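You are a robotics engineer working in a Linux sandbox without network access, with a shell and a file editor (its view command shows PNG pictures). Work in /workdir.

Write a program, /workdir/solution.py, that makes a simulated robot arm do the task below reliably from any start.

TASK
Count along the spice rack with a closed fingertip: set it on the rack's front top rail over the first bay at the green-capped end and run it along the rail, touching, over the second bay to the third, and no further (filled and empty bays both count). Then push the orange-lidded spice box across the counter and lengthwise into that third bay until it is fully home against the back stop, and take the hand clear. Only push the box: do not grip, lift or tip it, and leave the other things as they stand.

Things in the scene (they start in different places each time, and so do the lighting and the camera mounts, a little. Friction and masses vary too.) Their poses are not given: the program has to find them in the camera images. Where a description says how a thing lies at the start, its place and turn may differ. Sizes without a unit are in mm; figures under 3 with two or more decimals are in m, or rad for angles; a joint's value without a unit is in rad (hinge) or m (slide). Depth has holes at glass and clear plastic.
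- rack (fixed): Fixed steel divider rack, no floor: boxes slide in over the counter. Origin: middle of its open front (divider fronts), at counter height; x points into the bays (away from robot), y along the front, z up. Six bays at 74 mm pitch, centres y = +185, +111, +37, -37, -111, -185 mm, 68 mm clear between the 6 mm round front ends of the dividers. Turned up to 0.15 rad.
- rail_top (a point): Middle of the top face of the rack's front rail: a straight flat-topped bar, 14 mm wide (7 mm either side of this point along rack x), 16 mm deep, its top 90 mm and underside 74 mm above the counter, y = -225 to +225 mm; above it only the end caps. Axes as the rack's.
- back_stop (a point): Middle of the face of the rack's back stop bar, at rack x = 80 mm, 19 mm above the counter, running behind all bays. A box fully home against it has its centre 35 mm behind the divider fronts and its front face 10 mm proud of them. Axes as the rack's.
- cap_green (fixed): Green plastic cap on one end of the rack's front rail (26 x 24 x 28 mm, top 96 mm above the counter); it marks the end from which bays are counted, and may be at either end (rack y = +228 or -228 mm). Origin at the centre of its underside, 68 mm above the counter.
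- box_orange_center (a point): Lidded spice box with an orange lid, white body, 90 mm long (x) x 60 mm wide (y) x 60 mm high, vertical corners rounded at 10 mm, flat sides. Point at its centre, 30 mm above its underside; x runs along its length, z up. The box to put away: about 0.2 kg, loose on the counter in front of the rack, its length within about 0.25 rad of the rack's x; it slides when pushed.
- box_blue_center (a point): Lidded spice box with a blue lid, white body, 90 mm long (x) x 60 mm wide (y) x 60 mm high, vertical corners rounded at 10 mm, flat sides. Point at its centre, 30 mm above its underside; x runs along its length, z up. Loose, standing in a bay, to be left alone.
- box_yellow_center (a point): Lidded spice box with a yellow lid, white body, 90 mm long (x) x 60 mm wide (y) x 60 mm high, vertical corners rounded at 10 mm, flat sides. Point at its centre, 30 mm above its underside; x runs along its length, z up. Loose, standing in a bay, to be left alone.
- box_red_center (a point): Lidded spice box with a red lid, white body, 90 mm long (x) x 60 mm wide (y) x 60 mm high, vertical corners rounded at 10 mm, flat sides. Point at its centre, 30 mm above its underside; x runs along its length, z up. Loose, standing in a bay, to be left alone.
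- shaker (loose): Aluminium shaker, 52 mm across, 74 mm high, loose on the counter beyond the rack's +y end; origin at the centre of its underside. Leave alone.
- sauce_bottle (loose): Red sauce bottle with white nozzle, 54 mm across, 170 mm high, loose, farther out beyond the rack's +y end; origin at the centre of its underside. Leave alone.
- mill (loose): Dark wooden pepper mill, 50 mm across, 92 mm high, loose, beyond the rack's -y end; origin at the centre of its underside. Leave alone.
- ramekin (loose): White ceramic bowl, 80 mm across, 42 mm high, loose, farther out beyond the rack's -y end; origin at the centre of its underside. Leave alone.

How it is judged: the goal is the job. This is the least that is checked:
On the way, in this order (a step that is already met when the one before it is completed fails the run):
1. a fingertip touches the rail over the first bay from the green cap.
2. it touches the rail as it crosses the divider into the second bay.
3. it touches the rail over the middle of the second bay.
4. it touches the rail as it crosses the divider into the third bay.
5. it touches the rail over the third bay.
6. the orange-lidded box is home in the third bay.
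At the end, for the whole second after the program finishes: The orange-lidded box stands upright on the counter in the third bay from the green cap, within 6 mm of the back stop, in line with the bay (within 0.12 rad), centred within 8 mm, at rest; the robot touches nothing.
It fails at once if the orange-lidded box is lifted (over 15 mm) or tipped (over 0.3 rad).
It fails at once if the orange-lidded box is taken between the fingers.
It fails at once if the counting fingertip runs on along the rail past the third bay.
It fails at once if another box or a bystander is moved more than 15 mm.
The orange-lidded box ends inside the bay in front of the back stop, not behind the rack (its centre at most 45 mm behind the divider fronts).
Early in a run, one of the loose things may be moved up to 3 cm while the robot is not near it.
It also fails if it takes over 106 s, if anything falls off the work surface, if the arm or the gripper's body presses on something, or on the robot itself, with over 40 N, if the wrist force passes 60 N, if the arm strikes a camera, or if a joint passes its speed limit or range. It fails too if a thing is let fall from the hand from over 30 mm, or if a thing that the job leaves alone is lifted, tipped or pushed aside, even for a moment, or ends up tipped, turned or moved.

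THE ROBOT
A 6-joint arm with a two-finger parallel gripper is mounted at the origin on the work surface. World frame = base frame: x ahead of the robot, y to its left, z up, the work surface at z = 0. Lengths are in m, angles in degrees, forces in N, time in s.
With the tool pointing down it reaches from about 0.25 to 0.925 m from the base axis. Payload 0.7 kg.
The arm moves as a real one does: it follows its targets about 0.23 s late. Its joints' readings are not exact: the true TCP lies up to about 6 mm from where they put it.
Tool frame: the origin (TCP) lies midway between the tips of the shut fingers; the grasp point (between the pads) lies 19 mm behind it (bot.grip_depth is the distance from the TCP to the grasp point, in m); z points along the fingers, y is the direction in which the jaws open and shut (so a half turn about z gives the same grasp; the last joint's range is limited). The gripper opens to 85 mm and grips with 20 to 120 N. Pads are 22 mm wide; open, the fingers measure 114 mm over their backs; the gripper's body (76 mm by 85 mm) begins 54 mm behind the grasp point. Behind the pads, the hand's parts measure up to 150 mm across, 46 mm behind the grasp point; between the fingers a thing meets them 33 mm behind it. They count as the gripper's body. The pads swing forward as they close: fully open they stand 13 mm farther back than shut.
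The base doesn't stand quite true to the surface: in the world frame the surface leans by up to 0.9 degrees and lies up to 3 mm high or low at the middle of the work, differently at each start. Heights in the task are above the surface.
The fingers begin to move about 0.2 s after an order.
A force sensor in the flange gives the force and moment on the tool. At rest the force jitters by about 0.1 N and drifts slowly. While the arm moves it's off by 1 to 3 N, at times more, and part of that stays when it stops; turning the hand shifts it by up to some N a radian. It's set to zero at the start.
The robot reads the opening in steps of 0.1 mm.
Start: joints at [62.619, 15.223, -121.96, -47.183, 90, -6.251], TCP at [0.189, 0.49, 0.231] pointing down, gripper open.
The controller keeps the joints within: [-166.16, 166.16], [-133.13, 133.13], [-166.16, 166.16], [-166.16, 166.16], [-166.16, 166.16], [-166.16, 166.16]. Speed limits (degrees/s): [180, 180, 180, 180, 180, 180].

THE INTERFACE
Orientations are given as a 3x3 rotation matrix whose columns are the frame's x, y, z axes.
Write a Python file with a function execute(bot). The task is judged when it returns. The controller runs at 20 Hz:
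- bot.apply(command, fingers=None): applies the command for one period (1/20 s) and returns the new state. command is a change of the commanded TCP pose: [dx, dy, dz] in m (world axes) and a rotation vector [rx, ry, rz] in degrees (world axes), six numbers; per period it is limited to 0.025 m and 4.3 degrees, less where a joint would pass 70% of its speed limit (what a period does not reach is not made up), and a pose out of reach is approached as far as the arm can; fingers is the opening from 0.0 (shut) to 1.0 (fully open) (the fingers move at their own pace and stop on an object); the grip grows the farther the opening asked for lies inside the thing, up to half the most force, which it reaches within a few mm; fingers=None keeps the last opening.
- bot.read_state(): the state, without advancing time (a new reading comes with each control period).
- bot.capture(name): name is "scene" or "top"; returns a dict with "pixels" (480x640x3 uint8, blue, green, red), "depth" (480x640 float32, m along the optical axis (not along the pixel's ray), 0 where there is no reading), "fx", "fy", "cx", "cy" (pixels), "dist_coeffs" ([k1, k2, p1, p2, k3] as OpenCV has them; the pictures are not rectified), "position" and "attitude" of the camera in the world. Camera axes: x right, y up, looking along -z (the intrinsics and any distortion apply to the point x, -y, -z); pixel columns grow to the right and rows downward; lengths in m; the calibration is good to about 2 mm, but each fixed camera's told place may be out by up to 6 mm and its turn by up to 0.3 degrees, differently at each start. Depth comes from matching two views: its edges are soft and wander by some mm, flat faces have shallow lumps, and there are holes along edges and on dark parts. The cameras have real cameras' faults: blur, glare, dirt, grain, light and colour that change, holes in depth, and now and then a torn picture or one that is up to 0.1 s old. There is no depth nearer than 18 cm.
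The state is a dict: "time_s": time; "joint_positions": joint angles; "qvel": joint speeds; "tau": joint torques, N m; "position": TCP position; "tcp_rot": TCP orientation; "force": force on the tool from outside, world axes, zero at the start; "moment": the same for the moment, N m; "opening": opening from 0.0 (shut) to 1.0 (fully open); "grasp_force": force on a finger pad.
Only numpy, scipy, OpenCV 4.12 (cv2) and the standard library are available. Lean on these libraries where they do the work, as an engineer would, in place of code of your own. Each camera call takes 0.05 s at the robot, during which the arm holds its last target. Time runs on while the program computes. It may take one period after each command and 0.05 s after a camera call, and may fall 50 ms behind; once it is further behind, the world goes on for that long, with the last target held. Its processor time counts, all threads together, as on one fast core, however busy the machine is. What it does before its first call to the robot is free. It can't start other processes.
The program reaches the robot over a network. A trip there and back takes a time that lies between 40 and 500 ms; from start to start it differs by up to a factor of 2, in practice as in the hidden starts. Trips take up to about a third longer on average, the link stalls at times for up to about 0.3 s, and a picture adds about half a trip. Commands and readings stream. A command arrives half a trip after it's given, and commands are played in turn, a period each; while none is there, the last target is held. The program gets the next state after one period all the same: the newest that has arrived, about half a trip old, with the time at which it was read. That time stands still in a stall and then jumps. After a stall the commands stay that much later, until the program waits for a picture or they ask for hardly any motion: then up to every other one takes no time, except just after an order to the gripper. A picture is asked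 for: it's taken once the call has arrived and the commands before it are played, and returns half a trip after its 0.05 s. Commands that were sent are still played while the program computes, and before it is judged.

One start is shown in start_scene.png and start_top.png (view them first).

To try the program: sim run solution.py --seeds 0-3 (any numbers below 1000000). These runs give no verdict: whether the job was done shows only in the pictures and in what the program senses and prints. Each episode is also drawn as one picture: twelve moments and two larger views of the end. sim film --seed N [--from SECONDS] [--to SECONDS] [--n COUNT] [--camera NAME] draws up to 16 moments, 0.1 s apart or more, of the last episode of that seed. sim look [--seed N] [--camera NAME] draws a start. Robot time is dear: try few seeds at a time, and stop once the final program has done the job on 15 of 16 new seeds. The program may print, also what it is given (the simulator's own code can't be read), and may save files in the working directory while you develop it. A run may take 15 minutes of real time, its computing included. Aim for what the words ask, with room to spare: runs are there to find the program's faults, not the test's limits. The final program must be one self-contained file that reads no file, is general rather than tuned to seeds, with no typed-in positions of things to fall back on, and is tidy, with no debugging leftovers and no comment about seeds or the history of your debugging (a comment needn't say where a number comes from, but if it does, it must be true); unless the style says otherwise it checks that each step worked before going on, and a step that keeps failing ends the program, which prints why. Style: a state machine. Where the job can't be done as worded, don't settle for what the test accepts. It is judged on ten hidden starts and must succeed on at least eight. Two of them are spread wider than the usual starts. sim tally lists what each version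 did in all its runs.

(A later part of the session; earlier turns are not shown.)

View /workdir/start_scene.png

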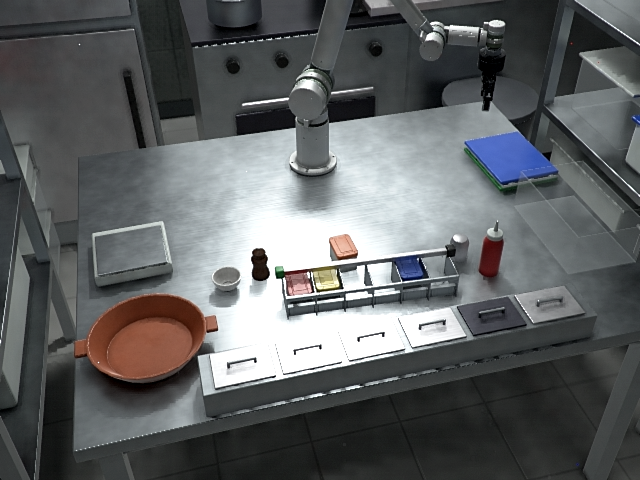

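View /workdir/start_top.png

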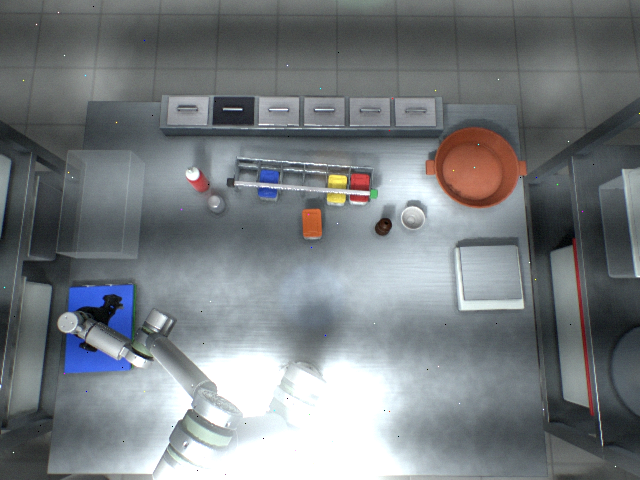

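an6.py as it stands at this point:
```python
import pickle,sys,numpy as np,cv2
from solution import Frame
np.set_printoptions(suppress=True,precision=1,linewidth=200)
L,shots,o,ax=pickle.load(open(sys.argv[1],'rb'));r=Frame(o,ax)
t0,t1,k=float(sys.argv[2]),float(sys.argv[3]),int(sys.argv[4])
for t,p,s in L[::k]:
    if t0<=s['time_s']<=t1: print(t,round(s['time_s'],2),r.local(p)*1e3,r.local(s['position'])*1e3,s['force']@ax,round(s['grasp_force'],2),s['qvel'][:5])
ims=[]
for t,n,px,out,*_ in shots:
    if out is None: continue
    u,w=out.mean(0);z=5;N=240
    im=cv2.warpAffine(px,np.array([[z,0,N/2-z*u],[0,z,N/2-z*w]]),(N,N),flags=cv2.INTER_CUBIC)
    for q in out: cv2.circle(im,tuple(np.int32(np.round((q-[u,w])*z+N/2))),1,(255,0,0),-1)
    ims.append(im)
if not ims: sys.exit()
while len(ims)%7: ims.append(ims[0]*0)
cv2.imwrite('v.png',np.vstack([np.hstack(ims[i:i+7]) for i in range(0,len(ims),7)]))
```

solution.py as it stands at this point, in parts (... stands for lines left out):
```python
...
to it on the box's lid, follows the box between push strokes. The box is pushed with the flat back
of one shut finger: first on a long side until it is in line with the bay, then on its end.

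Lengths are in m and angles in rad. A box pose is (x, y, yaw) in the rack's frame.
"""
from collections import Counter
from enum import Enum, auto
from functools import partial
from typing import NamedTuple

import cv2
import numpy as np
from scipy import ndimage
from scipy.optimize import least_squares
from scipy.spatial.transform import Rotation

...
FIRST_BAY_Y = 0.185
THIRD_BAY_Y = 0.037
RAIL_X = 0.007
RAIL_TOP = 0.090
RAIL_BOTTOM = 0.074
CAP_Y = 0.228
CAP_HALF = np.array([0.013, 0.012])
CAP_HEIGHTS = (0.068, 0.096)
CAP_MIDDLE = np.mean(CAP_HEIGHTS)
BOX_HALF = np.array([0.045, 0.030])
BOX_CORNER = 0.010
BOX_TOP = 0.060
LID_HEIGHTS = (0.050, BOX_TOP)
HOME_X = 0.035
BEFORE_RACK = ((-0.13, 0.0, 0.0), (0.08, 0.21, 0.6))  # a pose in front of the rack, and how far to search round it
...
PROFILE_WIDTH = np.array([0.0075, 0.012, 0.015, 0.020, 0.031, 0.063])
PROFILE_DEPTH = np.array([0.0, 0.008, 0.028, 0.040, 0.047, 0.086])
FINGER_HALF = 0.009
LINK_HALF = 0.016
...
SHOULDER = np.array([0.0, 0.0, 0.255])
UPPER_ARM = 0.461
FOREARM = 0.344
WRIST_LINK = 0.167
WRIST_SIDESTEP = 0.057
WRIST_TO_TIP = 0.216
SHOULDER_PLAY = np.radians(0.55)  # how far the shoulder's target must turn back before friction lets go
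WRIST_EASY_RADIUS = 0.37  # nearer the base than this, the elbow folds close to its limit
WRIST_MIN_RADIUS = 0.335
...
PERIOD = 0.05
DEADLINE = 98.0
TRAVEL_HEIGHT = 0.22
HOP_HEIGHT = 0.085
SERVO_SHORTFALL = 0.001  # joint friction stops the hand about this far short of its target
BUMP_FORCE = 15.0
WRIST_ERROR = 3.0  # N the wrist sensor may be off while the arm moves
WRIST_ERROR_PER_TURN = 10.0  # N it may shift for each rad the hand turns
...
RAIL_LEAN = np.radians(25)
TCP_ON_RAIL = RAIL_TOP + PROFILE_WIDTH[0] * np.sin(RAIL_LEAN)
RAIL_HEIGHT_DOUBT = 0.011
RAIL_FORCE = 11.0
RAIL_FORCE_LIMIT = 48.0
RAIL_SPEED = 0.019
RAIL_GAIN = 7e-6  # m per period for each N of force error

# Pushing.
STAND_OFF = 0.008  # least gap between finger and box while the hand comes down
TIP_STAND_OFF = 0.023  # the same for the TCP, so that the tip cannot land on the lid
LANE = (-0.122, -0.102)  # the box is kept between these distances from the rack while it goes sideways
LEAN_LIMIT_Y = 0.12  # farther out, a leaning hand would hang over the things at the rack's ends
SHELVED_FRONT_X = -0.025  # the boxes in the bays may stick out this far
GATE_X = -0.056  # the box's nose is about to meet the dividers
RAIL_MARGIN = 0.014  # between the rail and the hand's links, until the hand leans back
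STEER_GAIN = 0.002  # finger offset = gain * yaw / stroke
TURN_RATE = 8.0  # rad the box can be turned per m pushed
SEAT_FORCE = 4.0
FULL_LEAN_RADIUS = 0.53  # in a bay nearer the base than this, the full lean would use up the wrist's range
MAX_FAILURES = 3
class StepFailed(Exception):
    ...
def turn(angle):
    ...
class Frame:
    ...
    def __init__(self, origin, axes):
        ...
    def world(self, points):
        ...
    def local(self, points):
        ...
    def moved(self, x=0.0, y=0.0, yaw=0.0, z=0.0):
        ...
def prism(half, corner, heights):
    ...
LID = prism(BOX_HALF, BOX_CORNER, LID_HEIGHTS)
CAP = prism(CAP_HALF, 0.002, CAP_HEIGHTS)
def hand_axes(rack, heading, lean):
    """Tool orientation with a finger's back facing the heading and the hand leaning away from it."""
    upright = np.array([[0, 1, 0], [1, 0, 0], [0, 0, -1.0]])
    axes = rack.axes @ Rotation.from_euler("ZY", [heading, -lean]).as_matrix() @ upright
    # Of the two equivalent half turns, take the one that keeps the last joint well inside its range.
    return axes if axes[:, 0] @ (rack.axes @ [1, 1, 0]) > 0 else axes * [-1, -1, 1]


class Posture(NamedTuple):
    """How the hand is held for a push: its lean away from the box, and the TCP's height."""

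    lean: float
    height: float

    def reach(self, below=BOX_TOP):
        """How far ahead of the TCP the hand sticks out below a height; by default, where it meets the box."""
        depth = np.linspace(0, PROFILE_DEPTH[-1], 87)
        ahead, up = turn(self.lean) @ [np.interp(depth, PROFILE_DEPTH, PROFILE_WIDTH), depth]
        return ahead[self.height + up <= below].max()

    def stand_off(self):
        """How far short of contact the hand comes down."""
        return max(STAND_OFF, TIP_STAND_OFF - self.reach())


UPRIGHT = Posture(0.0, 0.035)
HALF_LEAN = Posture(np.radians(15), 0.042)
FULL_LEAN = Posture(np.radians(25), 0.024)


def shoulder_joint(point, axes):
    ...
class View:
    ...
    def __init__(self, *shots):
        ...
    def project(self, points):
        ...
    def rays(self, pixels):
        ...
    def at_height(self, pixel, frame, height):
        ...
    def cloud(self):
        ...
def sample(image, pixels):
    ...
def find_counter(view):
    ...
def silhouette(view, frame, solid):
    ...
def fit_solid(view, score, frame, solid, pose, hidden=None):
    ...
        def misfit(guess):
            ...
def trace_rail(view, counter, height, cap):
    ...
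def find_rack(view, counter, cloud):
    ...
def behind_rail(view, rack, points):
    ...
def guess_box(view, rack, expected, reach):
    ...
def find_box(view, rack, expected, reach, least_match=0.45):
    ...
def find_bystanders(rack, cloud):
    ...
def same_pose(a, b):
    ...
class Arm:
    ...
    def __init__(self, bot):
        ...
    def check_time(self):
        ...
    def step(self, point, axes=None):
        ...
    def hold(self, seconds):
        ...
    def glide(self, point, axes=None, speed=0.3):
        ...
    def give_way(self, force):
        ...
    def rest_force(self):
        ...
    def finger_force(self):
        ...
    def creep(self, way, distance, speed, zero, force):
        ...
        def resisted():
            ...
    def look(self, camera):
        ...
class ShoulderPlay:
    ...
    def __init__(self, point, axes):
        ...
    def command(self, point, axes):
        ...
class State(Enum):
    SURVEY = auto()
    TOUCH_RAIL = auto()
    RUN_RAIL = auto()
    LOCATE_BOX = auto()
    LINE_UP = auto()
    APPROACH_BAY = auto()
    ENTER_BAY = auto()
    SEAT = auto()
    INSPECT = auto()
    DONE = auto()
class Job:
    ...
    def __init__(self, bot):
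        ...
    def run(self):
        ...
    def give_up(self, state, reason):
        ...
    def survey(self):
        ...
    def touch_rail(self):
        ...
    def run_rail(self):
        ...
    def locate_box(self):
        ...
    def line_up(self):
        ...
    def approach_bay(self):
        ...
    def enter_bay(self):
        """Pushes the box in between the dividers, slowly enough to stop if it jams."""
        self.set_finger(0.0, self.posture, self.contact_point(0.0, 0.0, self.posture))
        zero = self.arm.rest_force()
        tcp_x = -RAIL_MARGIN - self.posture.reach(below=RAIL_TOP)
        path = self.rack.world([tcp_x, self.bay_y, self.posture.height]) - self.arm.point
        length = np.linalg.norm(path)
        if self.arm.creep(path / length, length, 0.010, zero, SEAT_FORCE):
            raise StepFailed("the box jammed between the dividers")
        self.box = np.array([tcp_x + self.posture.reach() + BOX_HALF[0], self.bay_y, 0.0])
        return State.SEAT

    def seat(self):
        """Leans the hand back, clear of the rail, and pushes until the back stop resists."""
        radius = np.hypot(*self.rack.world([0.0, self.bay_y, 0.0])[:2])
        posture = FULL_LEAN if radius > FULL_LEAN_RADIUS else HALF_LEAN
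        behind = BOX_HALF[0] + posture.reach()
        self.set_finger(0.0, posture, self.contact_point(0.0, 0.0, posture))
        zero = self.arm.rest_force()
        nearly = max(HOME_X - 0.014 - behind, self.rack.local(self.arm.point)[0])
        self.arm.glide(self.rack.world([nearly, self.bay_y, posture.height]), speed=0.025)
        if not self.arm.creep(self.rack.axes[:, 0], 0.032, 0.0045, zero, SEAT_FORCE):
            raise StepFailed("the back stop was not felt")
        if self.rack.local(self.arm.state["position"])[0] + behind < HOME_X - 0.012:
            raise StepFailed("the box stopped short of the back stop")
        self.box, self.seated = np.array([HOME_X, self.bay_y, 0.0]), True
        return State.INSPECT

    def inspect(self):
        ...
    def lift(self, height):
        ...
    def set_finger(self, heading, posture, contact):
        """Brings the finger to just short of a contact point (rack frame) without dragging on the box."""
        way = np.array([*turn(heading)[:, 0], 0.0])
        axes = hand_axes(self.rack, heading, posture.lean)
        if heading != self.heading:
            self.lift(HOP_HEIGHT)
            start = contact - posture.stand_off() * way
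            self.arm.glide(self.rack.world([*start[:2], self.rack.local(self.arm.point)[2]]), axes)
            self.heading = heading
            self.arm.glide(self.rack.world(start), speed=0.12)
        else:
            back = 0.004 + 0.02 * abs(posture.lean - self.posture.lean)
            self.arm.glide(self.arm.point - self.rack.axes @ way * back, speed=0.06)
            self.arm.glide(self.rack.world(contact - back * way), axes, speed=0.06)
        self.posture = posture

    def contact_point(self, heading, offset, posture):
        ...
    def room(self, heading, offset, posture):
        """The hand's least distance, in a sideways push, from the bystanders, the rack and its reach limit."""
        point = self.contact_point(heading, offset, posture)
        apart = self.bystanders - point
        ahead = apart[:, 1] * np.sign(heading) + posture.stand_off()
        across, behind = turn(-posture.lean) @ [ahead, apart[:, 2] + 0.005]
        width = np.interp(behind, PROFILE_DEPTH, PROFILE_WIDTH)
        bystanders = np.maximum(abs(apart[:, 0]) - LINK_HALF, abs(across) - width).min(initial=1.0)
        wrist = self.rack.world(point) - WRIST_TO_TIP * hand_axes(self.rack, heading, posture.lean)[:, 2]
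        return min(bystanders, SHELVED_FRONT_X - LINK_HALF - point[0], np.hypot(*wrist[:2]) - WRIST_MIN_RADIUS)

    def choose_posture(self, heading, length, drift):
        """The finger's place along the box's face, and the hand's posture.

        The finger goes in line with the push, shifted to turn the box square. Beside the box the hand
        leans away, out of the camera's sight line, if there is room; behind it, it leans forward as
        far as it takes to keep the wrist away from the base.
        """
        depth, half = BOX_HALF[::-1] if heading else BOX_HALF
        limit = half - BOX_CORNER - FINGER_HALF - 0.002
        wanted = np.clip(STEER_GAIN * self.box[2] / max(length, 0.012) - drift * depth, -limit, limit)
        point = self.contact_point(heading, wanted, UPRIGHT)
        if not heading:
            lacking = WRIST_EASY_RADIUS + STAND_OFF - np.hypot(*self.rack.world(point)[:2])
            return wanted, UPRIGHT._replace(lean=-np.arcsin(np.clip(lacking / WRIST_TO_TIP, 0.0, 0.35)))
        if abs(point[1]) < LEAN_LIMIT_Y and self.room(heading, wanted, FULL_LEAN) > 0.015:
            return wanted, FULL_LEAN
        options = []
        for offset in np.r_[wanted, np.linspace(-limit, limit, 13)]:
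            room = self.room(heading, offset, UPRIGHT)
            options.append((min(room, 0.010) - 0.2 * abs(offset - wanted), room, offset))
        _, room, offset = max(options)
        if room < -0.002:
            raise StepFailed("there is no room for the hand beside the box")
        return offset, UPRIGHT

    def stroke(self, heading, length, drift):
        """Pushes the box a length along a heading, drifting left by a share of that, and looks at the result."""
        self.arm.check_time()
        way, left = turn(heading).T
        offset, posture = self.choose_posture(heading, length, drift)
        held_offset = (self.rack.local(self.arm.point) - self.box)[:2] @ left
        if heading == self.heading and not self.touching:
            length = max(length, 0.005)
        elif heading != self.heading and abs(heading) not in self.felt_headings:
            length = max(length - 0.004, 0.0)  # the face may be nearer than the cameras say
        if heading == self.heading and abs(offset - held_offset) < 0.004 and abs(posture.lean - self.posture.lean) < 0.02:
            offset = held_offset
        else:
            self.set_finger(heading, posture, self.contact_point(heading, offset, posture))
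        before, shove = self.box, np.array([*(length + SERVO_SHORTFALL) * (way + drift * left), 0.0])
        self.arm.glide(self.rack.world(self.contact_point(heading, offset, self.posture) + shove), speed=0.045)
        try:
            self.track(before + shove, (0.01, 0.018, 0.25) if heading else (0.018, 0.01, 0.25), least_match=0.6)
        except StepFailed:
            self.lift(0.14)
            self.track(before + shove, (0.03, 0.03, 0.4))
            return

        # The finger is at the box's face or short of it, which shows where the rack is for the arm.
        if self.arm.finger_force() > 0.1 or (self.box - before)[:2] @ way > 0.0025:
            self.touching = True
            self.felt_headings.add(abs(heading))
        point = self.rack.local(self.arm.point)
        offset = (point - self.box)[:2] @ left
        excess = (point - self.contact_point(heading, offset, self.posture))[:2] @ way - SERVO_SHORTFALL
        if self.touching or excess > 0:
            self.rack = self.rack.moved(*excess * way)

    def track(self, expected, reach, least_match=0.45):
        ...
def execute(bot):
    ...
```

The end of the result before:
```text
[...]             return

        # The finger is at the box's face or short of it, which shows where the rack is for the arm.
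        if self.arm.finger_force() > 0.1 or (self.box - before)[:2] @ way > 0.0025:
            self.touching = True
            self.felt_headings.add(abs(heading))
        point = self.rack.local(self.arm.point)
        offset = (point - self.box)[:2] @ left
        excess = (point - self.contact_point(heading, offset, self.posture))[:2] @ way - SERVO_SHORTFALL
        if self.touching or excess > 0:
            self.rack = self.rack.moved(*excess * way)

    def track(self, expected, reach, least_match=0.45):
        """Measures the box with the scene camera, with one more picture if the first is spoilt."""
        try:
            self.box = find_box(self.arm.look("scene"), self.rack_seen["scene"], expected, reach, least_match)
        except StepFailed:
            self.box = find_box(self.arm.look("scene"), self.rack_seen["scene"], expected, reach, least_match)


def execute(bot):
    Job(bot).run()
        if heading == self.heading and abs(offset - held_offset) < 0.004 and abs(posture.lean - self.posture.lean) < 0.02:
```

```bash
cd /workdir; python3 - <<'E'
s=open('solution.py').read()
a="""        if heading == self.heading and abs(offset - held_offset) < 0.004 and abs(posture.lean - self.posture.lean) < 0.02:
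"""
assert a in s
s=s.replace(a,"""        same_lean = abs(posture.lean - self.posture.lean) < 0.02
        if heading == self.heading and same_lean and abs(offset - held_offset) < 0.004:
""")
open('solution.py','w').write(s)
import glob,pickle,cv2,numpy as np
T=[]
for f in sorted(glob.glob('logs/*.pkl')):
    sh=[x for x in pickle.load(open(f,'rb'))[1] if x[1]=='top']
    if sh[-1][0]!='inspect': continue
    a,b=[cv2.GaussianBlur(cv2.cvtColor(x[2],cv2.COLOR_BGR2GRAY).astype(np.float32),(0,0),1)[130:290,150:486] for x in(sh[0],sh[-1])]
    a,b=[np.clip(128+100*np.log((x+10)/(cv2.GaussianBlur(x,(0,0),15)+10)),0,255) for x in(a,b)]
    T.append(np.dstack([a,a,b]).astype(np.uint8))
while len(T)%5:T.append(T[0]*0)
cv2.imwrite('v.png',np.vstack([np.hstack(T[i:i+5]) for i in range(0,len(T),5)]))
E
```

View /workdir/v.png

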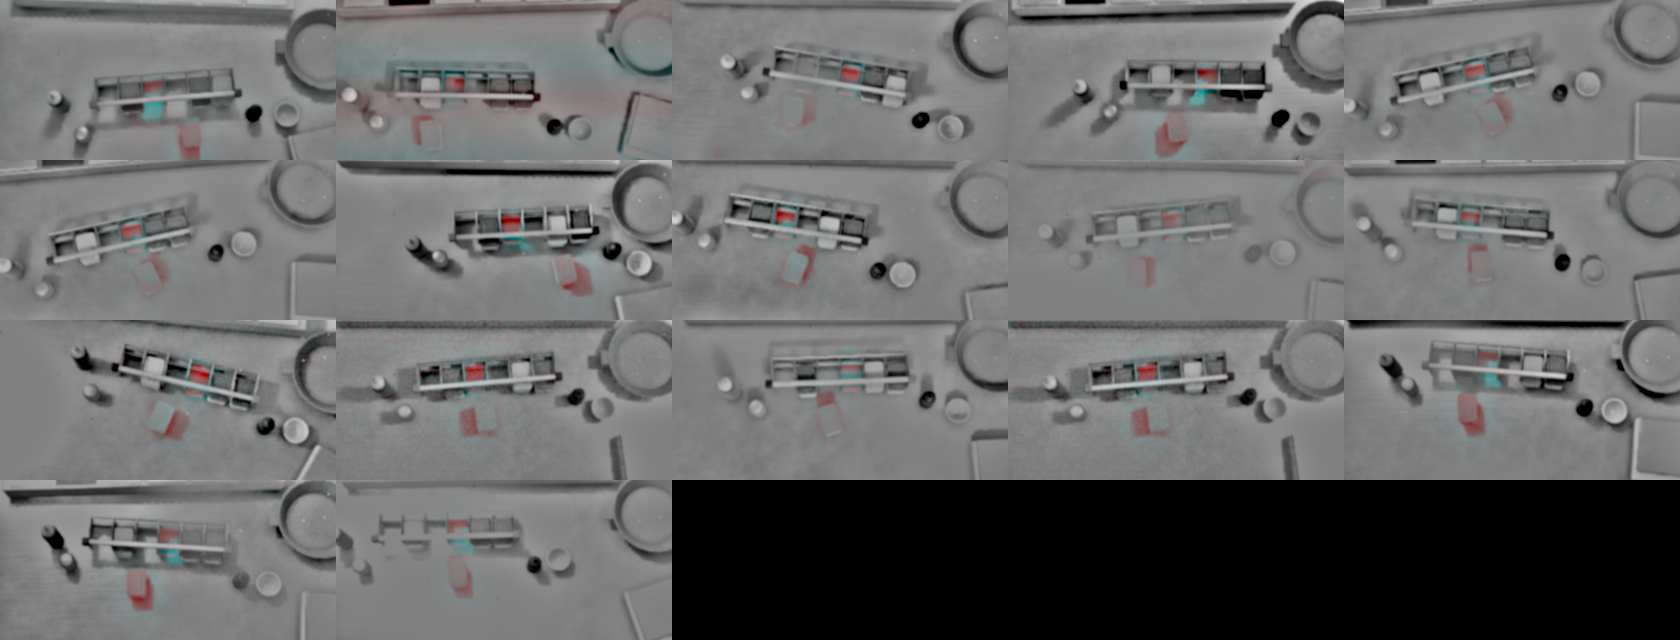

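```bash
cd /workdir; sim run solution.py --seeds 5000-5007 | grep -v drawn
```

```text
seed 5000: stopped at 37.20 s: the force at the wrist passed 60 N (37.2 s, 0.24 s of it while the program computed)
  peaks (forces smoothed over 0.04 s; joint_speed as a share of its limit): {'wrist_N': 61.67, 'joint_speed': 0.29}
  printed:
    Counted to the third bay, pressing on the rail with at least 7.0 N.
seed 5001: ran (58.99 s, 0.3 s of it while the program computed)
  peaks (forces smoothed over 0.04 s; joint_speed as a share of its limit): {'wrist_N': 23.77, 'joint_speed': 0.47}
  printed:
    Counted to the third bay, pressing on the rail with at least 4.8 N.
    The box is home in the third bay, seen +1.2 mm in depth, +0.4 mm sideways and +0.002 rad from the ideal pose.
seed 5002: ran (58.22 s, 0.28 s of it while the program computed)
  peaks (forces smoothed over 0.04 s; joint_speed as a share of its limit): {'wrist_N': 21.13, 'joint_speed': 0.34}
  printed:
    Counted to the third bay, pressing on the rail with at least 7.5 N.
    The box is home in the third bay, seen +0.2 mm in depth, -1.0 mm sideways and +0.009 rad from the ideal pose.
seed 5003: ran (60.82 s, 0.23 s of it while the program computed)
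  peaks (forces smoothed over 0.04 s; joint_speed as a share of its limit): {'wrist_N': 20.55, 'joint_speed': 0.46}
  printed:
    Counted to the third bay, pressing on the rail with at least 5.7 N.
    The box is home in the third bay, seen +0.8 mm in depth, -0.8 mm sideways and +0.005 rad from the ideal pose.
seed 5004: ran (70.13 s, 0.26 s of it while the program computed)
  peaks (forces smoothed over 0.04 s; joint_speed as a share of its limit): {'wrist_N': 21.8, 'joint_speed': 0.46}
  printed:
    Counted to the third bay, pressing on the rail with at least 5.4 N.
    The box is home in the third bay, seen +1.7 mm in depth, +1.0 mm sideways and -0.000 rad from the ideal pose.
seed 5005: ran (68.51 s, 0.21 s of it while the program computed)
  peaks (forces smoothed over 0.04 s; joint_speed as a share of its limit): {'wrist_N': 22.65, 'joint_speed': 0.45}
  printed:
    Counted to the third bay, pressing on the rail with at least 5.6 N.
    The box is home in the third bay, seen +0.4 mm in depth, +1.7 mm sideways and +0.004 rad from the ideal pose.
seed 5006: ran (63.68 s, 0.26 s of it while the program computed)
  peaks (forces smoothed over 0.04 s; joint_speed as a share of its limit): {'wrist_N': 22.71, 'joint_speed': 0.46}
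  printed:
    Counted to the third bay, pressing on the rail with at least 4.7 N.
    The box is home in the third bay, seen +0.9 mm in depth, +0.1 mm sideways and -0.018 rad from the ideal pose.
seed 5007: ran (60.95 s, 0.19 s of it while the program computed)
  peaks (forces smoothed over 0.04 s; joint_speed as a share of its limit): {'wrist_N': 22.36, 'joint_speed': 0.37}
  printed:
    Counted to the third bay, pressing on the rail with at least 5.3 N.
    The box is home in the third bay, seen +1.5 mm in depth, +0.2 mm sideways and -0.013 rad from the ideal pose.
8 run
```

```bash
cd /workdir; sim film --seed 5000 --from 22 --to 37.2 --n 12 --camera scene; cat solution.py devtail.py > dev.py; cat >> dev.py <<'E'
def INJECT(job):
    st=job.arm.step;n=[0]
    def step(*a):
        st(*a);s=job.arm.state;n[0]+=1
        if s['time_s']>33.5 and n[0]%2==0: print(round(s['time_s'],2),job.rack.local(job.arm.point)*1e3,job.rack.local(s['position'])*1e3,s['force'],round(s['grasp_force'],1),s['joint_positions'])
        if s['time_s']>36.6: raise SystemExit
    job.arm.step=step
E
sim run dev.py --seeds 5000
```

```text
picture: /workdir/pics/part_1_5000.png
seed 5000: stopped at 36.73 s: the program stopped with an error, or used up its computing time (36.73 s, 0.24 s of it while the program computed)
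  peaks (forces smoothed over 0.04 s; joint_speed as a share of its limit): {'wrist_N': 19.81, 'joint_speed': 0.29}
  printed:
    rack [579.1  91.9   0.2] -8.0 end 1 scene [ 6.1 -6.2]
    survey t=0.0 F=0.0 j3,j4=-122,-47 box [-112.6  -39.2   -6.5] cal [ 1.8 -3.1 -0. ] 
    touch_rail t=11.9 F=11.2 j3,j4=-124,-78 box [-112.6  -39.2   -6.5] cal [ 1.8 -3.1 -5.6] 
    Counted to the third bay, pressing on the rail with at least 7.0 N.
    run_rail t=21.4 F=20.9 j3,j4=-121,-79 box [-112.6  -39.2   -6.5] cal [ 1.8 -3.1 -5.9] fz 8.1 7.0..13.2
    locate_box t=23.6 F=18.9 j3,j4=-133,-76 box [-112.6  -39.2   -7.2] cal [ 1.8 -3.1 -5.9] 
       h=1.6 l=25 d=-0.00 off=-14 lean=25 [-116.1  -25.2    0.6] 1 m=0.77
       h=1.6 l=40 d=-0.00 off=-4 lean=25 [-120.4   13.5    7.6] 1 m=0.80
       h=1.6 l=23 d=-0.00 off=13 lean=25 [-118.7   36.6    2. ] 1 m=0.86
    line_up t=33.8 F=4.8 j3,j4=-145,-109 box [-118.7   36.6    2. ] cal [ 1.8  1.5 -5.9] 
    33.88 [-131.7   -4.4   24. ] [-131.7   -0.5   24.5] [-3.5  0.8 -0.5] 0.3 [  -4.3   52.4 -144.6 -109.2  114.9    4.1]
    33.98 [-131.7   -5.7   25.7] [-131.7   -0.4   24.5] [-3.5  0.7 -0.6] 0.3 [  -4.3   52.4 -144.6 -109.2  114.9    4.1]
    34.08 [-131.7   -5.7   37.2] [-131.6   -0.4   24.5] [-3.6  0.7 -0.7] 0.3 [  -4.3   52.4 -144.6 -109.2  114.9    4.1]
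    34.17 [-131.7   -5.7   54.5] [-131.7   -0.4   24.5] [-3.6  0.6 -0.7] 0.2 [  -4.3   52.4 -144.6 -109.2  114.9    4.1]
    34.27 [-131.7   -5.7   71.8] [-131.5   -0.9   24.5] [-3.   1.2 -0.5] 0.0 [  -4.4   52.4 -144.6 -109.2  114.9    3.7]
    34.38 [-131.7   -5.7   83.3] [-131.5   -2.4   26.3] [-3.1  1.2 -1.8] 0.0 [  -4.6   51.8 -144.6 -108.3  114.9    3.6]
    34.48 [-131.8   -5.6   85. ] [-131.    -3.5   36.3] [-3.   1.2 -1.5] 0.0 [  -4.7   49.7 -144.8 -106.4  114.9    3.5]
    34.58 [-132.7   -4.9   85. ] [-130.3   -3.8   51.1] [-3.1  1.1 -0.8] 0.0 [  -4.8   46.6 -145.  -103.6  114.9    3.4]
    34.67 [-134.3   -3.6   85. ] [-129.6   -3.9   66.4] [-2.9  1.6 -0.5] 0.0 [  -4.8   43.5 -145.2 -100.7  114.9    3.4]
    34.77 [-136.7   -1.7   85. ] [-129.1   -3.9   77.4] [-2.8  1.3 -0.5] 0.0 [  -4.8   41.2 -145.2  -98.6  114.9    3.4]
    34.88 [-139.6    0.6   85. ] [-130.2   -4.2   82.1] [-3.   1.4 -0.5] 0.0 [  -4.8   40.  -145.2  -97.3  114.9    2.8]
    34.98 [-143.     3.3   85. ] [-131.7   -5.4   83.5] [-2.9  1.5 -1.1] 0.0 [  -4.8   39.3 -145.2  -96.2  114.5    1.6]
    35.08 [-146.7    6.4   85. ] [-134.5   -5.6   83.7] [-2.2  1.3 -0.6] 0.0 [  -4.6   38.7 -145.2  -94.9  114.    -0.6]
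    35.17 [-150.8    9.7   85. ] [-138.5   -4.4   83.4] [-2.7  1.3 -0.4] 0.0 [  -4.    38.1 -145.2  -93.5  113.2   -3.7]
    35.27 [-155.1   13.1   85. ] [-141.4   -2.3   83.4] [-3.  -0.2 -0.7] 0.0 [  -3.2   37.3 -144.9  -91.9  112.1   -7.5]
    35.38 [-159.4   16.6   85. ] [-144.6    0.3   83.5] [-1.9  0.2 -0.4] 0.0 [  -2.2   36.6 -144.6  -90.3  110.8  -11.9]
    35.48 [-163.8   20.1   85. ] [-148.1    3.2   83.5] [-2.2  0.4 -0.7] 0.0 [  -1.1   35.8 -144.3  -88.7  109.3  -16.8]
    35.58 [-168.    23.5   85. ] [-152.     6.3   83.5] [-1.4 -0.2 -0.3] 0.0 [   0.2   35.1 -144.1  -87.3  107.5  -22. ]
    35.67 [-172.1   26.8   85. ] [-156.2    9.6   83.6] [-1.3 -0.2 -0.3] 0.0 [   1.7   34.5 -143.9  -86.2  105.7  -27.3]
    35.77 [-175.9   29.9   85. ] [-160.4   13.    83.6] [-1.3 -0.5  0.3] 0.0 [   3.2   34.  -143.9  -85.5  103.7  -32.7]
    35.88 [-179.3   32.6   85. ] [-164.3   16.6   83.7] [-1.  -0.2 -0.3] 0.0 [   4.8   33.6 -143.9  -85.2  101.6  -38.1]
    35.98 [-182.2   34.9   85. ] [-167.4   20.3   84. ] [-0.  -0.4 -0.3] 0.0 [   6.3   33.4 -143.9  -85.1   99.6  -43.2]
    36.08 [-184.5   36.8   85. ] [-170.3   23.8   84. ] [ 0.3 -0.  -0.2] 0.0 [   7.9   33.3 -143.9  -85.3   97.7  -48.1]
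    36.17 [-186.1   38.1   85. ] [-173.8   27.    84.3] [-0.1 -0.5 -0.4] 0.0 [   9.3   33.3 -144.2  -85.9   95.8  -52.7]
    36.27 [-187.    38.8   85. ] [-177.    29.9   85. ] [-0.3 -1.   0.1] 0.0 [  10.6   33.3 -144.6  -86.8   94.2  -56.8]
    36.38 [-187.1   38.9   84.2] [-179.5   32.5   86.2] [ 0.8 -0.4  0.2] 0.0 [  11.8   33.3 -144.9  -87.7   92.8  -60.4]
    36.48 [-187.1   38.9   78.2] [-181.5   34.7   87.2] [0.8 0.2 0.3] 0.0 [  12.7   33.3 -145.3  -88.6   91.6  -63.2]
    36.58 [-187.1   38.9   68.5] [-183.2   36.1   87.4] [ 0.7 -0.4  0.1] 0.0 [  13.4   33.5 -145.5  -89.3   90.8  -65.3]
       h=0.0 l=22 d=0.02 off=2 lean=25 [-118.7   36.6    2. ] 0 m=0.86
    approach_bay t=36.6 F=3.9 j3,j4=-146,-109 box [-118.7   36.6    2. ] cal [ 1.8  1.5 -5.9] 
seed 5000 drawn, picture: /workdir/pics/film_44_5000.png
1 run
```

View /workdir/pics/part_1_5000.png

```bash
cd /workdir; ls pics | grep 5000; python3 - <<'E'
import cv2,glob,numpy as np
f=cv2.imread(sorted(glob.glob('pics/film_*_5000.png'))[0]);print(f.shape)
cv2.imwrite('v.png',np.hstack([cv2.resize(f[760:1000,180:420],None,fx=3.5,fy=3.5,interpolation=cv2.INTER_CUBIC),cv2.resize(f[830:950,850:970],None,fx=7,fy=7,interpolation=cv2.INTER_CUBIC)]))
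E
```

View /workdir/v.png

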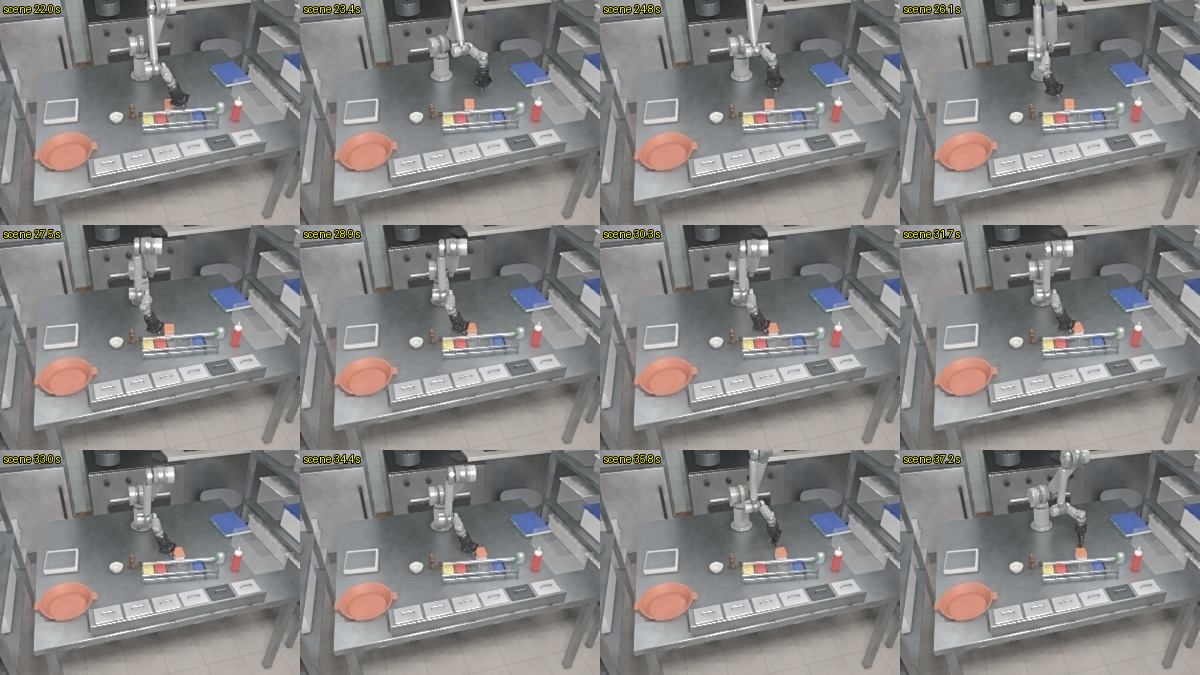

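```text
film_43_5000.png
film_44_5000.png
part_1_5000.png
(1125, 1200, 3)
```

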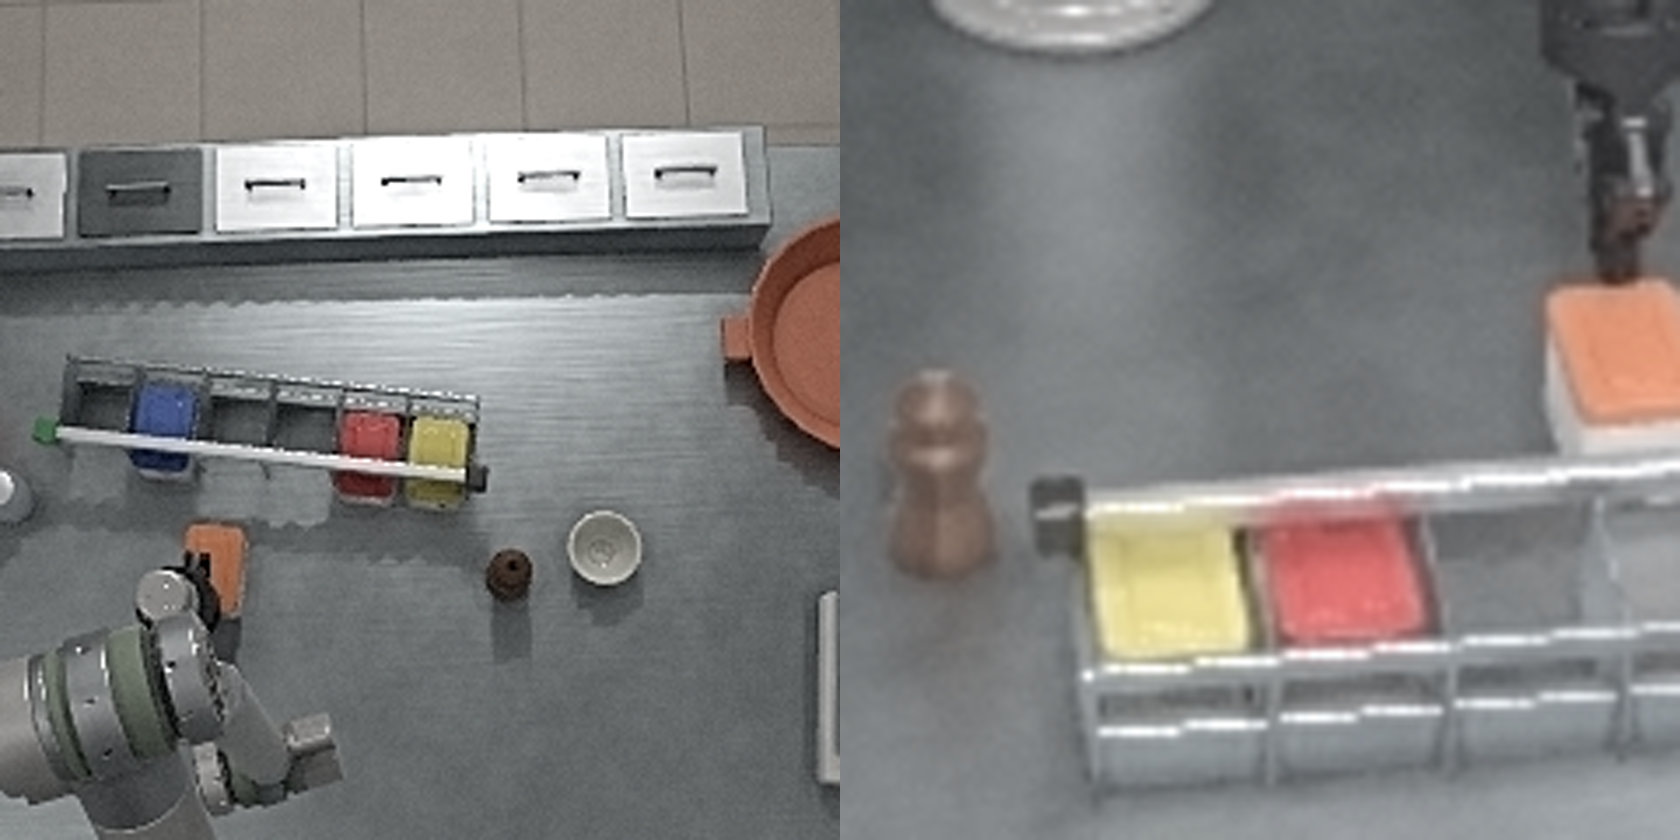

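```bash
cd /workdir; python3 - <<'E'
s=open('solution.py').read()
def R(a,b):
    global s
    assert s.count(a)==1,a
    s=s.replace(a,b)
R("""STAND_OFF = 0.008  # least gap between finger and box while the hand comes down
TIP_STAND_OFF = 0.023  # the same for the TCP, so that the tip cannot land on the lid
""","""STAND_OFFS = (0.022, 0.017, 0.012)  # gaps to the box while the hand comes down; the smaller are for tight spots
""")
R("""
    def stand_off(self):
        \"\"\"How far short of contact the hand comes down.\"\"\"
        return max(STAND_OFF, TIP_STAND_OFF - self.reach())
""","")
R("""its lean away from the box, and the TCP's height.\"\"\"

    lean: float
    height: float
""","""its lean away from the box, the TCP's height and the gap it starts at.\"\"\"

    lean: float
    height: float
    stand_off: float = STAND_OFFS[0]
""")
s=s.replace("posture.stand_off()","posture.stand_off")
R("""            lacking = WRIST_EASY_RADIUS + STAND_OFF - np.hypot(*self.rack.world(point)[:2])
""","""            backing = UPRIGHT.stand_off if heading != self.heading else 0.008
            lacking = WRIST_EASY_RADIUS + backing - np.hypot(*self.rack.world(point)[:2])
""")
R("""        for offset in np.r_[wanted, np.linspace(-limit, limit, 13)]:
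            room = self.room(heading, offset, UPRIGHT)
            options.append((min(room, 0.010) - 0.2 * abs(offset - wanted), room, offset))
        _, room, offset = max(options)
""","""        for offset, gap in product(np.r_[wanted, np.linspace(-limit, limit, 9)], STAND_OFFS):
            room = self.room(heading, offset, UPRIGHT._replace(stand_off=gap))
            options.append((min(room, 0.012) + 0.5 * gap - 0.2 * abs(offset - wanted), room, offset, gap))
        _, room, offset, gap = max(options)
""")
R("        return offset, UPRIGHT\n","        return offset, UPRIGHT._replace(stand_off=gap)\n")
R("from functools import partial\n","from functools import partial\nfrom itertools import product\n")
open('solution.py','w').write(s)
E
awk 'length>120' solution.py
cat > t6.py <<'E'
# offline: posture choice with the box at the far ends and bystanders moved closer
import pickle,time,numpy as np
from solution import *
d=pickle.load(open('data/c5.pkl','rb'));v=View(*d['top'][:3]);c,P=find_counter(v);r,e=find_rack(v,c,P)
j=Job.__new__(Job);j.rack=r;j.heading=None;B=find_bystanders(r,P)
for sh in(0,.03):
  j.bystanders=B-np.c_[np.full(len(B),sh/2),np.sign(B[:,1])*sh*.87,np.zeros(len(B))]
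  for y in(.07,.1,.13,.16,-.13,-.16):
    j.box=np.array([-.105,y,0.]);h=-np.sign(y)*np.pi/2;t=time.time()
    try:o,p=j.choose_posture(h,.04,0);print(sh,y,round(o,3),p,round(j.room(h,o,p),3),round(time.time()-t,3))
    except StepFailed as x:print(sh,y,x)
E
python3 t6.py; cat solution.py devtail.py > dev.py; sim run dev.py --seeds 5000,127 | grep -v drawn
```

```text
0 0.07 0.0 Posture(lean=np.float64(0.4363323129985824), height=0.024, stand_off=0.022) 0.024 0.001
0 0.1 0.0 Posture(lean=0.0, height=0.035, stand_off=0.022) 0.059 0.002
0 0.13 0.0 Posture(lean=0.0, height=0.035, stand_off=0.022) 0.029 0.002
0 0.16 -0.006 Posture(lean=0.0, height=0.035, stand_off=0.022) 0.012 0.002
0 -0.13 0.0 Posture(lean=0.0, height=0.035, stand_off=0.022) 0.03 0.002
0 -0.16 0.018 Posture(lean=0.0, height=0.035, stand_off=0.022) 0.011 0.002
0.03 0.07 0.0 Posture(lean=0.0, height=0.035, stand_off=0.022) 0.063 0.002
0.03 0.1 0.0 Posture(lean=0.0, height=0.035, stand_off=0.022) 0.033 0.002
0.03 0.13 -0.018 Posture(lean=0.0, height=0.035, stand_off=0.022) 0.013 0.002
0.03 0.16 -0.024 Posture(lean=0.0, height=0.035, stand_off=0.022) 0.011 0.002
0.03 -0.13 0.0 Posture(lean=0.0, height=0.035, stand_off=0.012) 0.014 0.002
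0.03 -0.16 0.024 Posture(lean=0.0, height=0.035, stand_off=0.022) -0.002 0.002
seed 5000: ran (64.63 s, 0.29 s of it while the program computed)
  peaks (forces smoothed over 0.04 s; joint_speed as a share of its limit): {'wrist_N': 19.81, 'joint_speed': 0.33}
  printed:
    rack [579.1  91.9   0.2] -8.0 end 1 scene [ 6.1 -6.2]
    survey t=0.0 F=0.0 j3,j4=-122,-47 box [-112.6  -39.2   -6.5] cal [ 1.8 -3.1 -0. ] 
    touch_rail t=11.9 F=11.2 j3,j4=-124,-78 box [-112.6  -39.2   -6.5] cal [ 1.8 -3.1 -5.6] 
    Counted to the third bay, pressing on the rail with at least 7.0 N.
    run_rail t=21.4 F=20.9 j3,j4=-121,-79 box [-112.6  -39.2   -6.5] cal [ 1.8 -3.1 -5.9] fz 8.1 7.0..13.2
    locate_box t=23.6 F=18.9 j3,j4=-133,-76 box [-112.6  -39.2   -7.2] cal [ 1.8 -3.1 -5.9] 
       h=1.6 l=25 d=-0.00 off=-14 lean=25 [-116.1  -25.     0.1] 1 m=0.78
       h=1.6 l=40 d=-0.00 off=-4 lean=25 [-120.5   13.5    7.6] 1 m=0.80
       h=1.6 l=23 d=-0.00 off=13 lean=25 [-118.9   36.8    2.7] 1 m=0.86
    line_up t=33.9 F=4.9 j3,j4=-145,-109 box [-118.9   36.8    2.7] cal [ 1.8  1.7 -5.9] 
       h=0.0 l=22 d=0.01 off=8 lean=-0 [-90.8  32.4  -1.2] 1 m=1.00
       h=0.0 l=22 d=0.12 off=-7 lean=-0 [-68.7  35.2  -0. ] 1 m=1.00
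       h=0.0 l=13 d=0.12 off=-7 lean=-0 [-56.5  36.6  -0.2] 1 m=1.00
    approach_bay t=42.6 F=3.9 j3,j4=-148,-109 box [-56.5  36.6  -0.2] cal [-8.9  1.7 -5.9] 
    enter_bay t=50.9 F=2.1 j3,j4=-138,-92 box [ 7.8 37.   0. ] cal [-8.9  1.7 -5.9] 
    seat t=59.0 F=19.3 j3,j4=-137,-133 box [35. 37.  0.] cal [-8.9  1.7 -5.9] 
    inspect t=63.2 F=20.0 j3,j4=-139,-130 box [33.7 33.9 -4.5] cal [-8.9  1.7 -5.9] 
    The box is home in the third bay, seen -1.3 mm in depth, -3.1 mm sideways and -0.078 rad from the ideal pose.
seed 127: ran (63.73 s, 0.33 s of it while the program computed)
  peaks (forces smoothed over 0.04 s; joint_speed as a share of its limit): {'wrist_N': 29.93, 'joint_speed': 0.47}
  printed:
    rack [492.9 -54.   -0.8] 6.8 end 1 scene [-22.7   5.7]
    survey t=0.0 F=0.0 j3,j4=-122,-47 box [-100.3  -71.3    1.5] cal [-6.8  2.9  0. ] 
    touch_rail t=11.9 F=16.2 j3,j4=-136,-79 box [-100.3  -71.3    1.5] cal [-6.8  2.9 -5.3] 
    Counted to the third bay, pressing on the rail with at least 8.2 N.
    run_rail t=20.6 F=30.3 j3,j4=-137,-79 box [-100.3  -71.3    1.5] cal [-6.8  2.9 -5.5] fz 14.3 8.2..21.4
    locate_box t=22.9 F=17.1 j3,j4=-151,-80 box [-100.1  -71.4    1.4] cal [-6.8  2.9 -5.5] 
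       h=1.6 l=40 d=0.02 off=3 lean=25 [-98.7 -32.7  -1.6] 1 m=0.82
       h=1.6 l=40 d=0.05 off=-4 lean=25 [-102.     7.6   -1.3] 1 m=0.80
       h=1.6 l=29 d=0.00 off=-4 lean=25 [-102.3   37.5   -0.7] 1 m=0.78
    line_up t=33.2 F=4.2 j3,j4=-152,-82 box [-102.3   37.5   -0.7] cal [-6.8 -0.9 -5.5] 
       h=0.0 l=22 d=-0.02 off=-2 lean=-17 [-78.3  38.6  -1.2] 1 m=0.84
       h=0.0 l=22 d=-0.07 off=1 lean=-8 [-63.4  37.   -1.2] 1 m=1.00
       h=0.0 l=7 d=0.00 off=-3 lean=-2 [-56.8  36.3  -0.2] 1 m=1.00
    approach_bay t=42.6 F=4.1 j3,j4=-158,-114 box [-56.8  36.3  -0.2] cal [-4.9 -0.9 -5.5] 
    enter_bay t=50.8 F=2.5 j3,j4=-156,-113 box [ 6. 37.  0.] cal [-4.9 -0.9 -5.5] 
    seat t=57.9 F=18.0 j3,j4=-154,-138 box [35. 37.  0.] cal [-4.9 -0.9 -5.5] 
    inspect t=62.3 F=18.3 j3,j4=-154,-135 box [34.8 36.7 -0.8] cal [-4.9 -0.9 -5.5] 
    The box is home in the third bay, seen -0.2 mm in depth, -0.3 mm sideways and -0.014 rad from the ideal pose.
2 run
```

```bash
cd /workdir; python3 - <<'E'
s=open('solution.py').read()
def R(a,b):
    global s
    assert s.count(a)==1,a
    s=s.replace(a,b)
R("""        self.box = np.array([tcp_x + self.posture.reach() + BOX_HALF[0], self.bay_y, 0.0])
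""","""        self.box = np.array([tcp_x + self.posture.reach() + BOX_HALF[0], self.bay_y, 0.0])
        self.track(self.box, (0.008, 0.008, 0.15))
""")
R("""        self.set_finger(0.0, posture, self.contact_point(0.0, 0.0, posture))
        zero = self.arm.rest_force()
        nearly = max(HOME_X - 0.014 - behind, self.rack.local(self.arm.point)[0])
        self.arm.glide(self.rack.world([nearly, self.bay_y, posture.height]), speed=0.025)
""","""        self.set_finger(0.0, posture, self.contact_point(0.0, self.steering(0.0, 0.02, 0.0)[0], posture))
        zero = self.arm.rest_force()
        x, y, z = self.rack.local(self.arm.point)
        self.arm.glide(self.rack.world([max(HOME_X - 0.014 - behind, x), y, z]), speed=0.025)
""")
R("""    def choose_posture(self, heading, length, drift):
        \"\"\"The finger's place along the box's face, and the hand's posture.

        The finger goes in line with the push, shifted to turn the box square. Beside the box the hand
        leans away, out of the camera's sight line, if there is room; behind it, it leans forward as
        far as it takes to keep the wrist away from the base.
        \"\"\"
        depth, half = BOX_HALF[::-1] if heading else BOX_HALF
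        limit = half - BOX_CORNER - FINGER_HALF - 0.002
        wanted = np.clip(STEER_GAIN * self.box[2] / max(length, 0.012) - drift * depth, -limit, limit)
""","""    def steering(self, heading, length, drift):
        \"\"\"The finger's offset along the face that turns the box square over a stroke, and the most it may be.\"\"\"
        depth, half = BOX_HALF[::-1] if heading else BOX_HALF
        limit = half - BOX_CORNER - FINGER_HALF - 0.002
        return np.clip(STEER_GAIN * self.box[2] / max(length, 0.012) - drift * depth, -limit, limit), limit

    def choose_posture(self, heading, length, drift):
        \"\"\"The finger's offset along the box's face, and the hand's posture.

        Beside the box the hand leans away, out of the camera's sight line, if there is room; behind
        it, it leans forward as far as it takes to keep the wrist away from the base.
        \"\"\"
        wanted, limit = self.steering(heading, length, drift)
""")
open('solution.py','w').write(s)
E
awk 'length>120' solution.py; cat solution.py devtail.py > dev.py; sim run dev.py --seeds 5000,123,134 | grep -E 'seed|peaks|enter_bay|seat|inspect|home|fail' | grep -v drawn; i=0; for f in $(ls -t logs/*.pkl | head -3); do python3 an6.py $f 0 0 1; cp v.png w$i.png; i=$((i+1)); done; python3 -c "
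import cv2,numpy as np
cv2.imwrite('v.png',np.vstack([cv2.imread(f'w{i}.png') for i in range(3)]))"
```

View /workdir/v.png

```text
seed 5000: ran (65.41 s, 0.37 s of it while the program computed)
  peaks (forces smoothed over 0.04 s; joint_speed as a share of its limit): {'wrist_N': 19.81, 'joint_speed': 0.33}
    enter_bay t=51.7 F=2.1 j3,j4=-138,-92 box [ 7.3 35.4 -0.2] cal [-9.   1.6 -5.9] 
    seat t=59.8 F=18.6 j3,j4=-137,-133 box [35. 37.  0.] cal [-9.   1.6 -5.9] 
    inspect t=63.9 F=19.3 j3,j4=-139,-131 box [33.9 34.  -4.1] cal [-9.   1.6 -5.9] 
    The box is home in the third bay, seen -1.1 mm in depth, -3.0 mm sideways and -0.071 rad from the ideal pose.
seed 123: ran (64.38 s, 0.3 s of it while the program computed)
  peaks (forces smoothed over 0.04 s; joint_speed as a share of its limit): {'wrist_N': 22.21, 'joint_speed': 0.45}
    enter_bay t=49.8 F=1.7 j3,j4=-137,-89 box [  7.9 -38.9   0.3] cal [-10.   -3.4  -2.2] 
    seat t=58.2 F=18.5 j3,j4=-136,-132 box [ 35. -37.   0.] cal [-10.   -3.4  -2.2] 
    inspect t=62.9 F=18.9 j3,j4=-146,-129 box [ 35.3 -33.8  -0.8] cal [-10.   -3.4  -2.2] 
    The box is home in the third bay, seen +0.3 mm in depth, +3.2 mm sideways and -0.014 rad from the ideal pose.
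seed 134: ran (61.14 s, 0.36 s of it while the program computed)
  peaks (forces smoothed over 0.04 s; joint_speed as a share of its limit): {'wrist_N': 29.37, 'joint_speed': 0.42}
    enter_bay t=47.0 F=2.2 j3,j4=-139,-92 box [ 8.8 40.1  0.1] cal [ 2.2  9.3 -6.7] 
    seat t=55.1 F=17.8 j3,j4=-137,-133 box [35. 37.  0.] cal [ 2.2  9.3 -6.7] 
    inspect t=59.7 F=18.3 j3,j4=-144,-131 box [35.3 38.2 -1.4] cal [ 2.2  9.3 -6.7] 
    The box is home in the third bay, seen +0.3 mm in depth, +1.2 mm sideways and -0.024 rad from the ideal pose.
```

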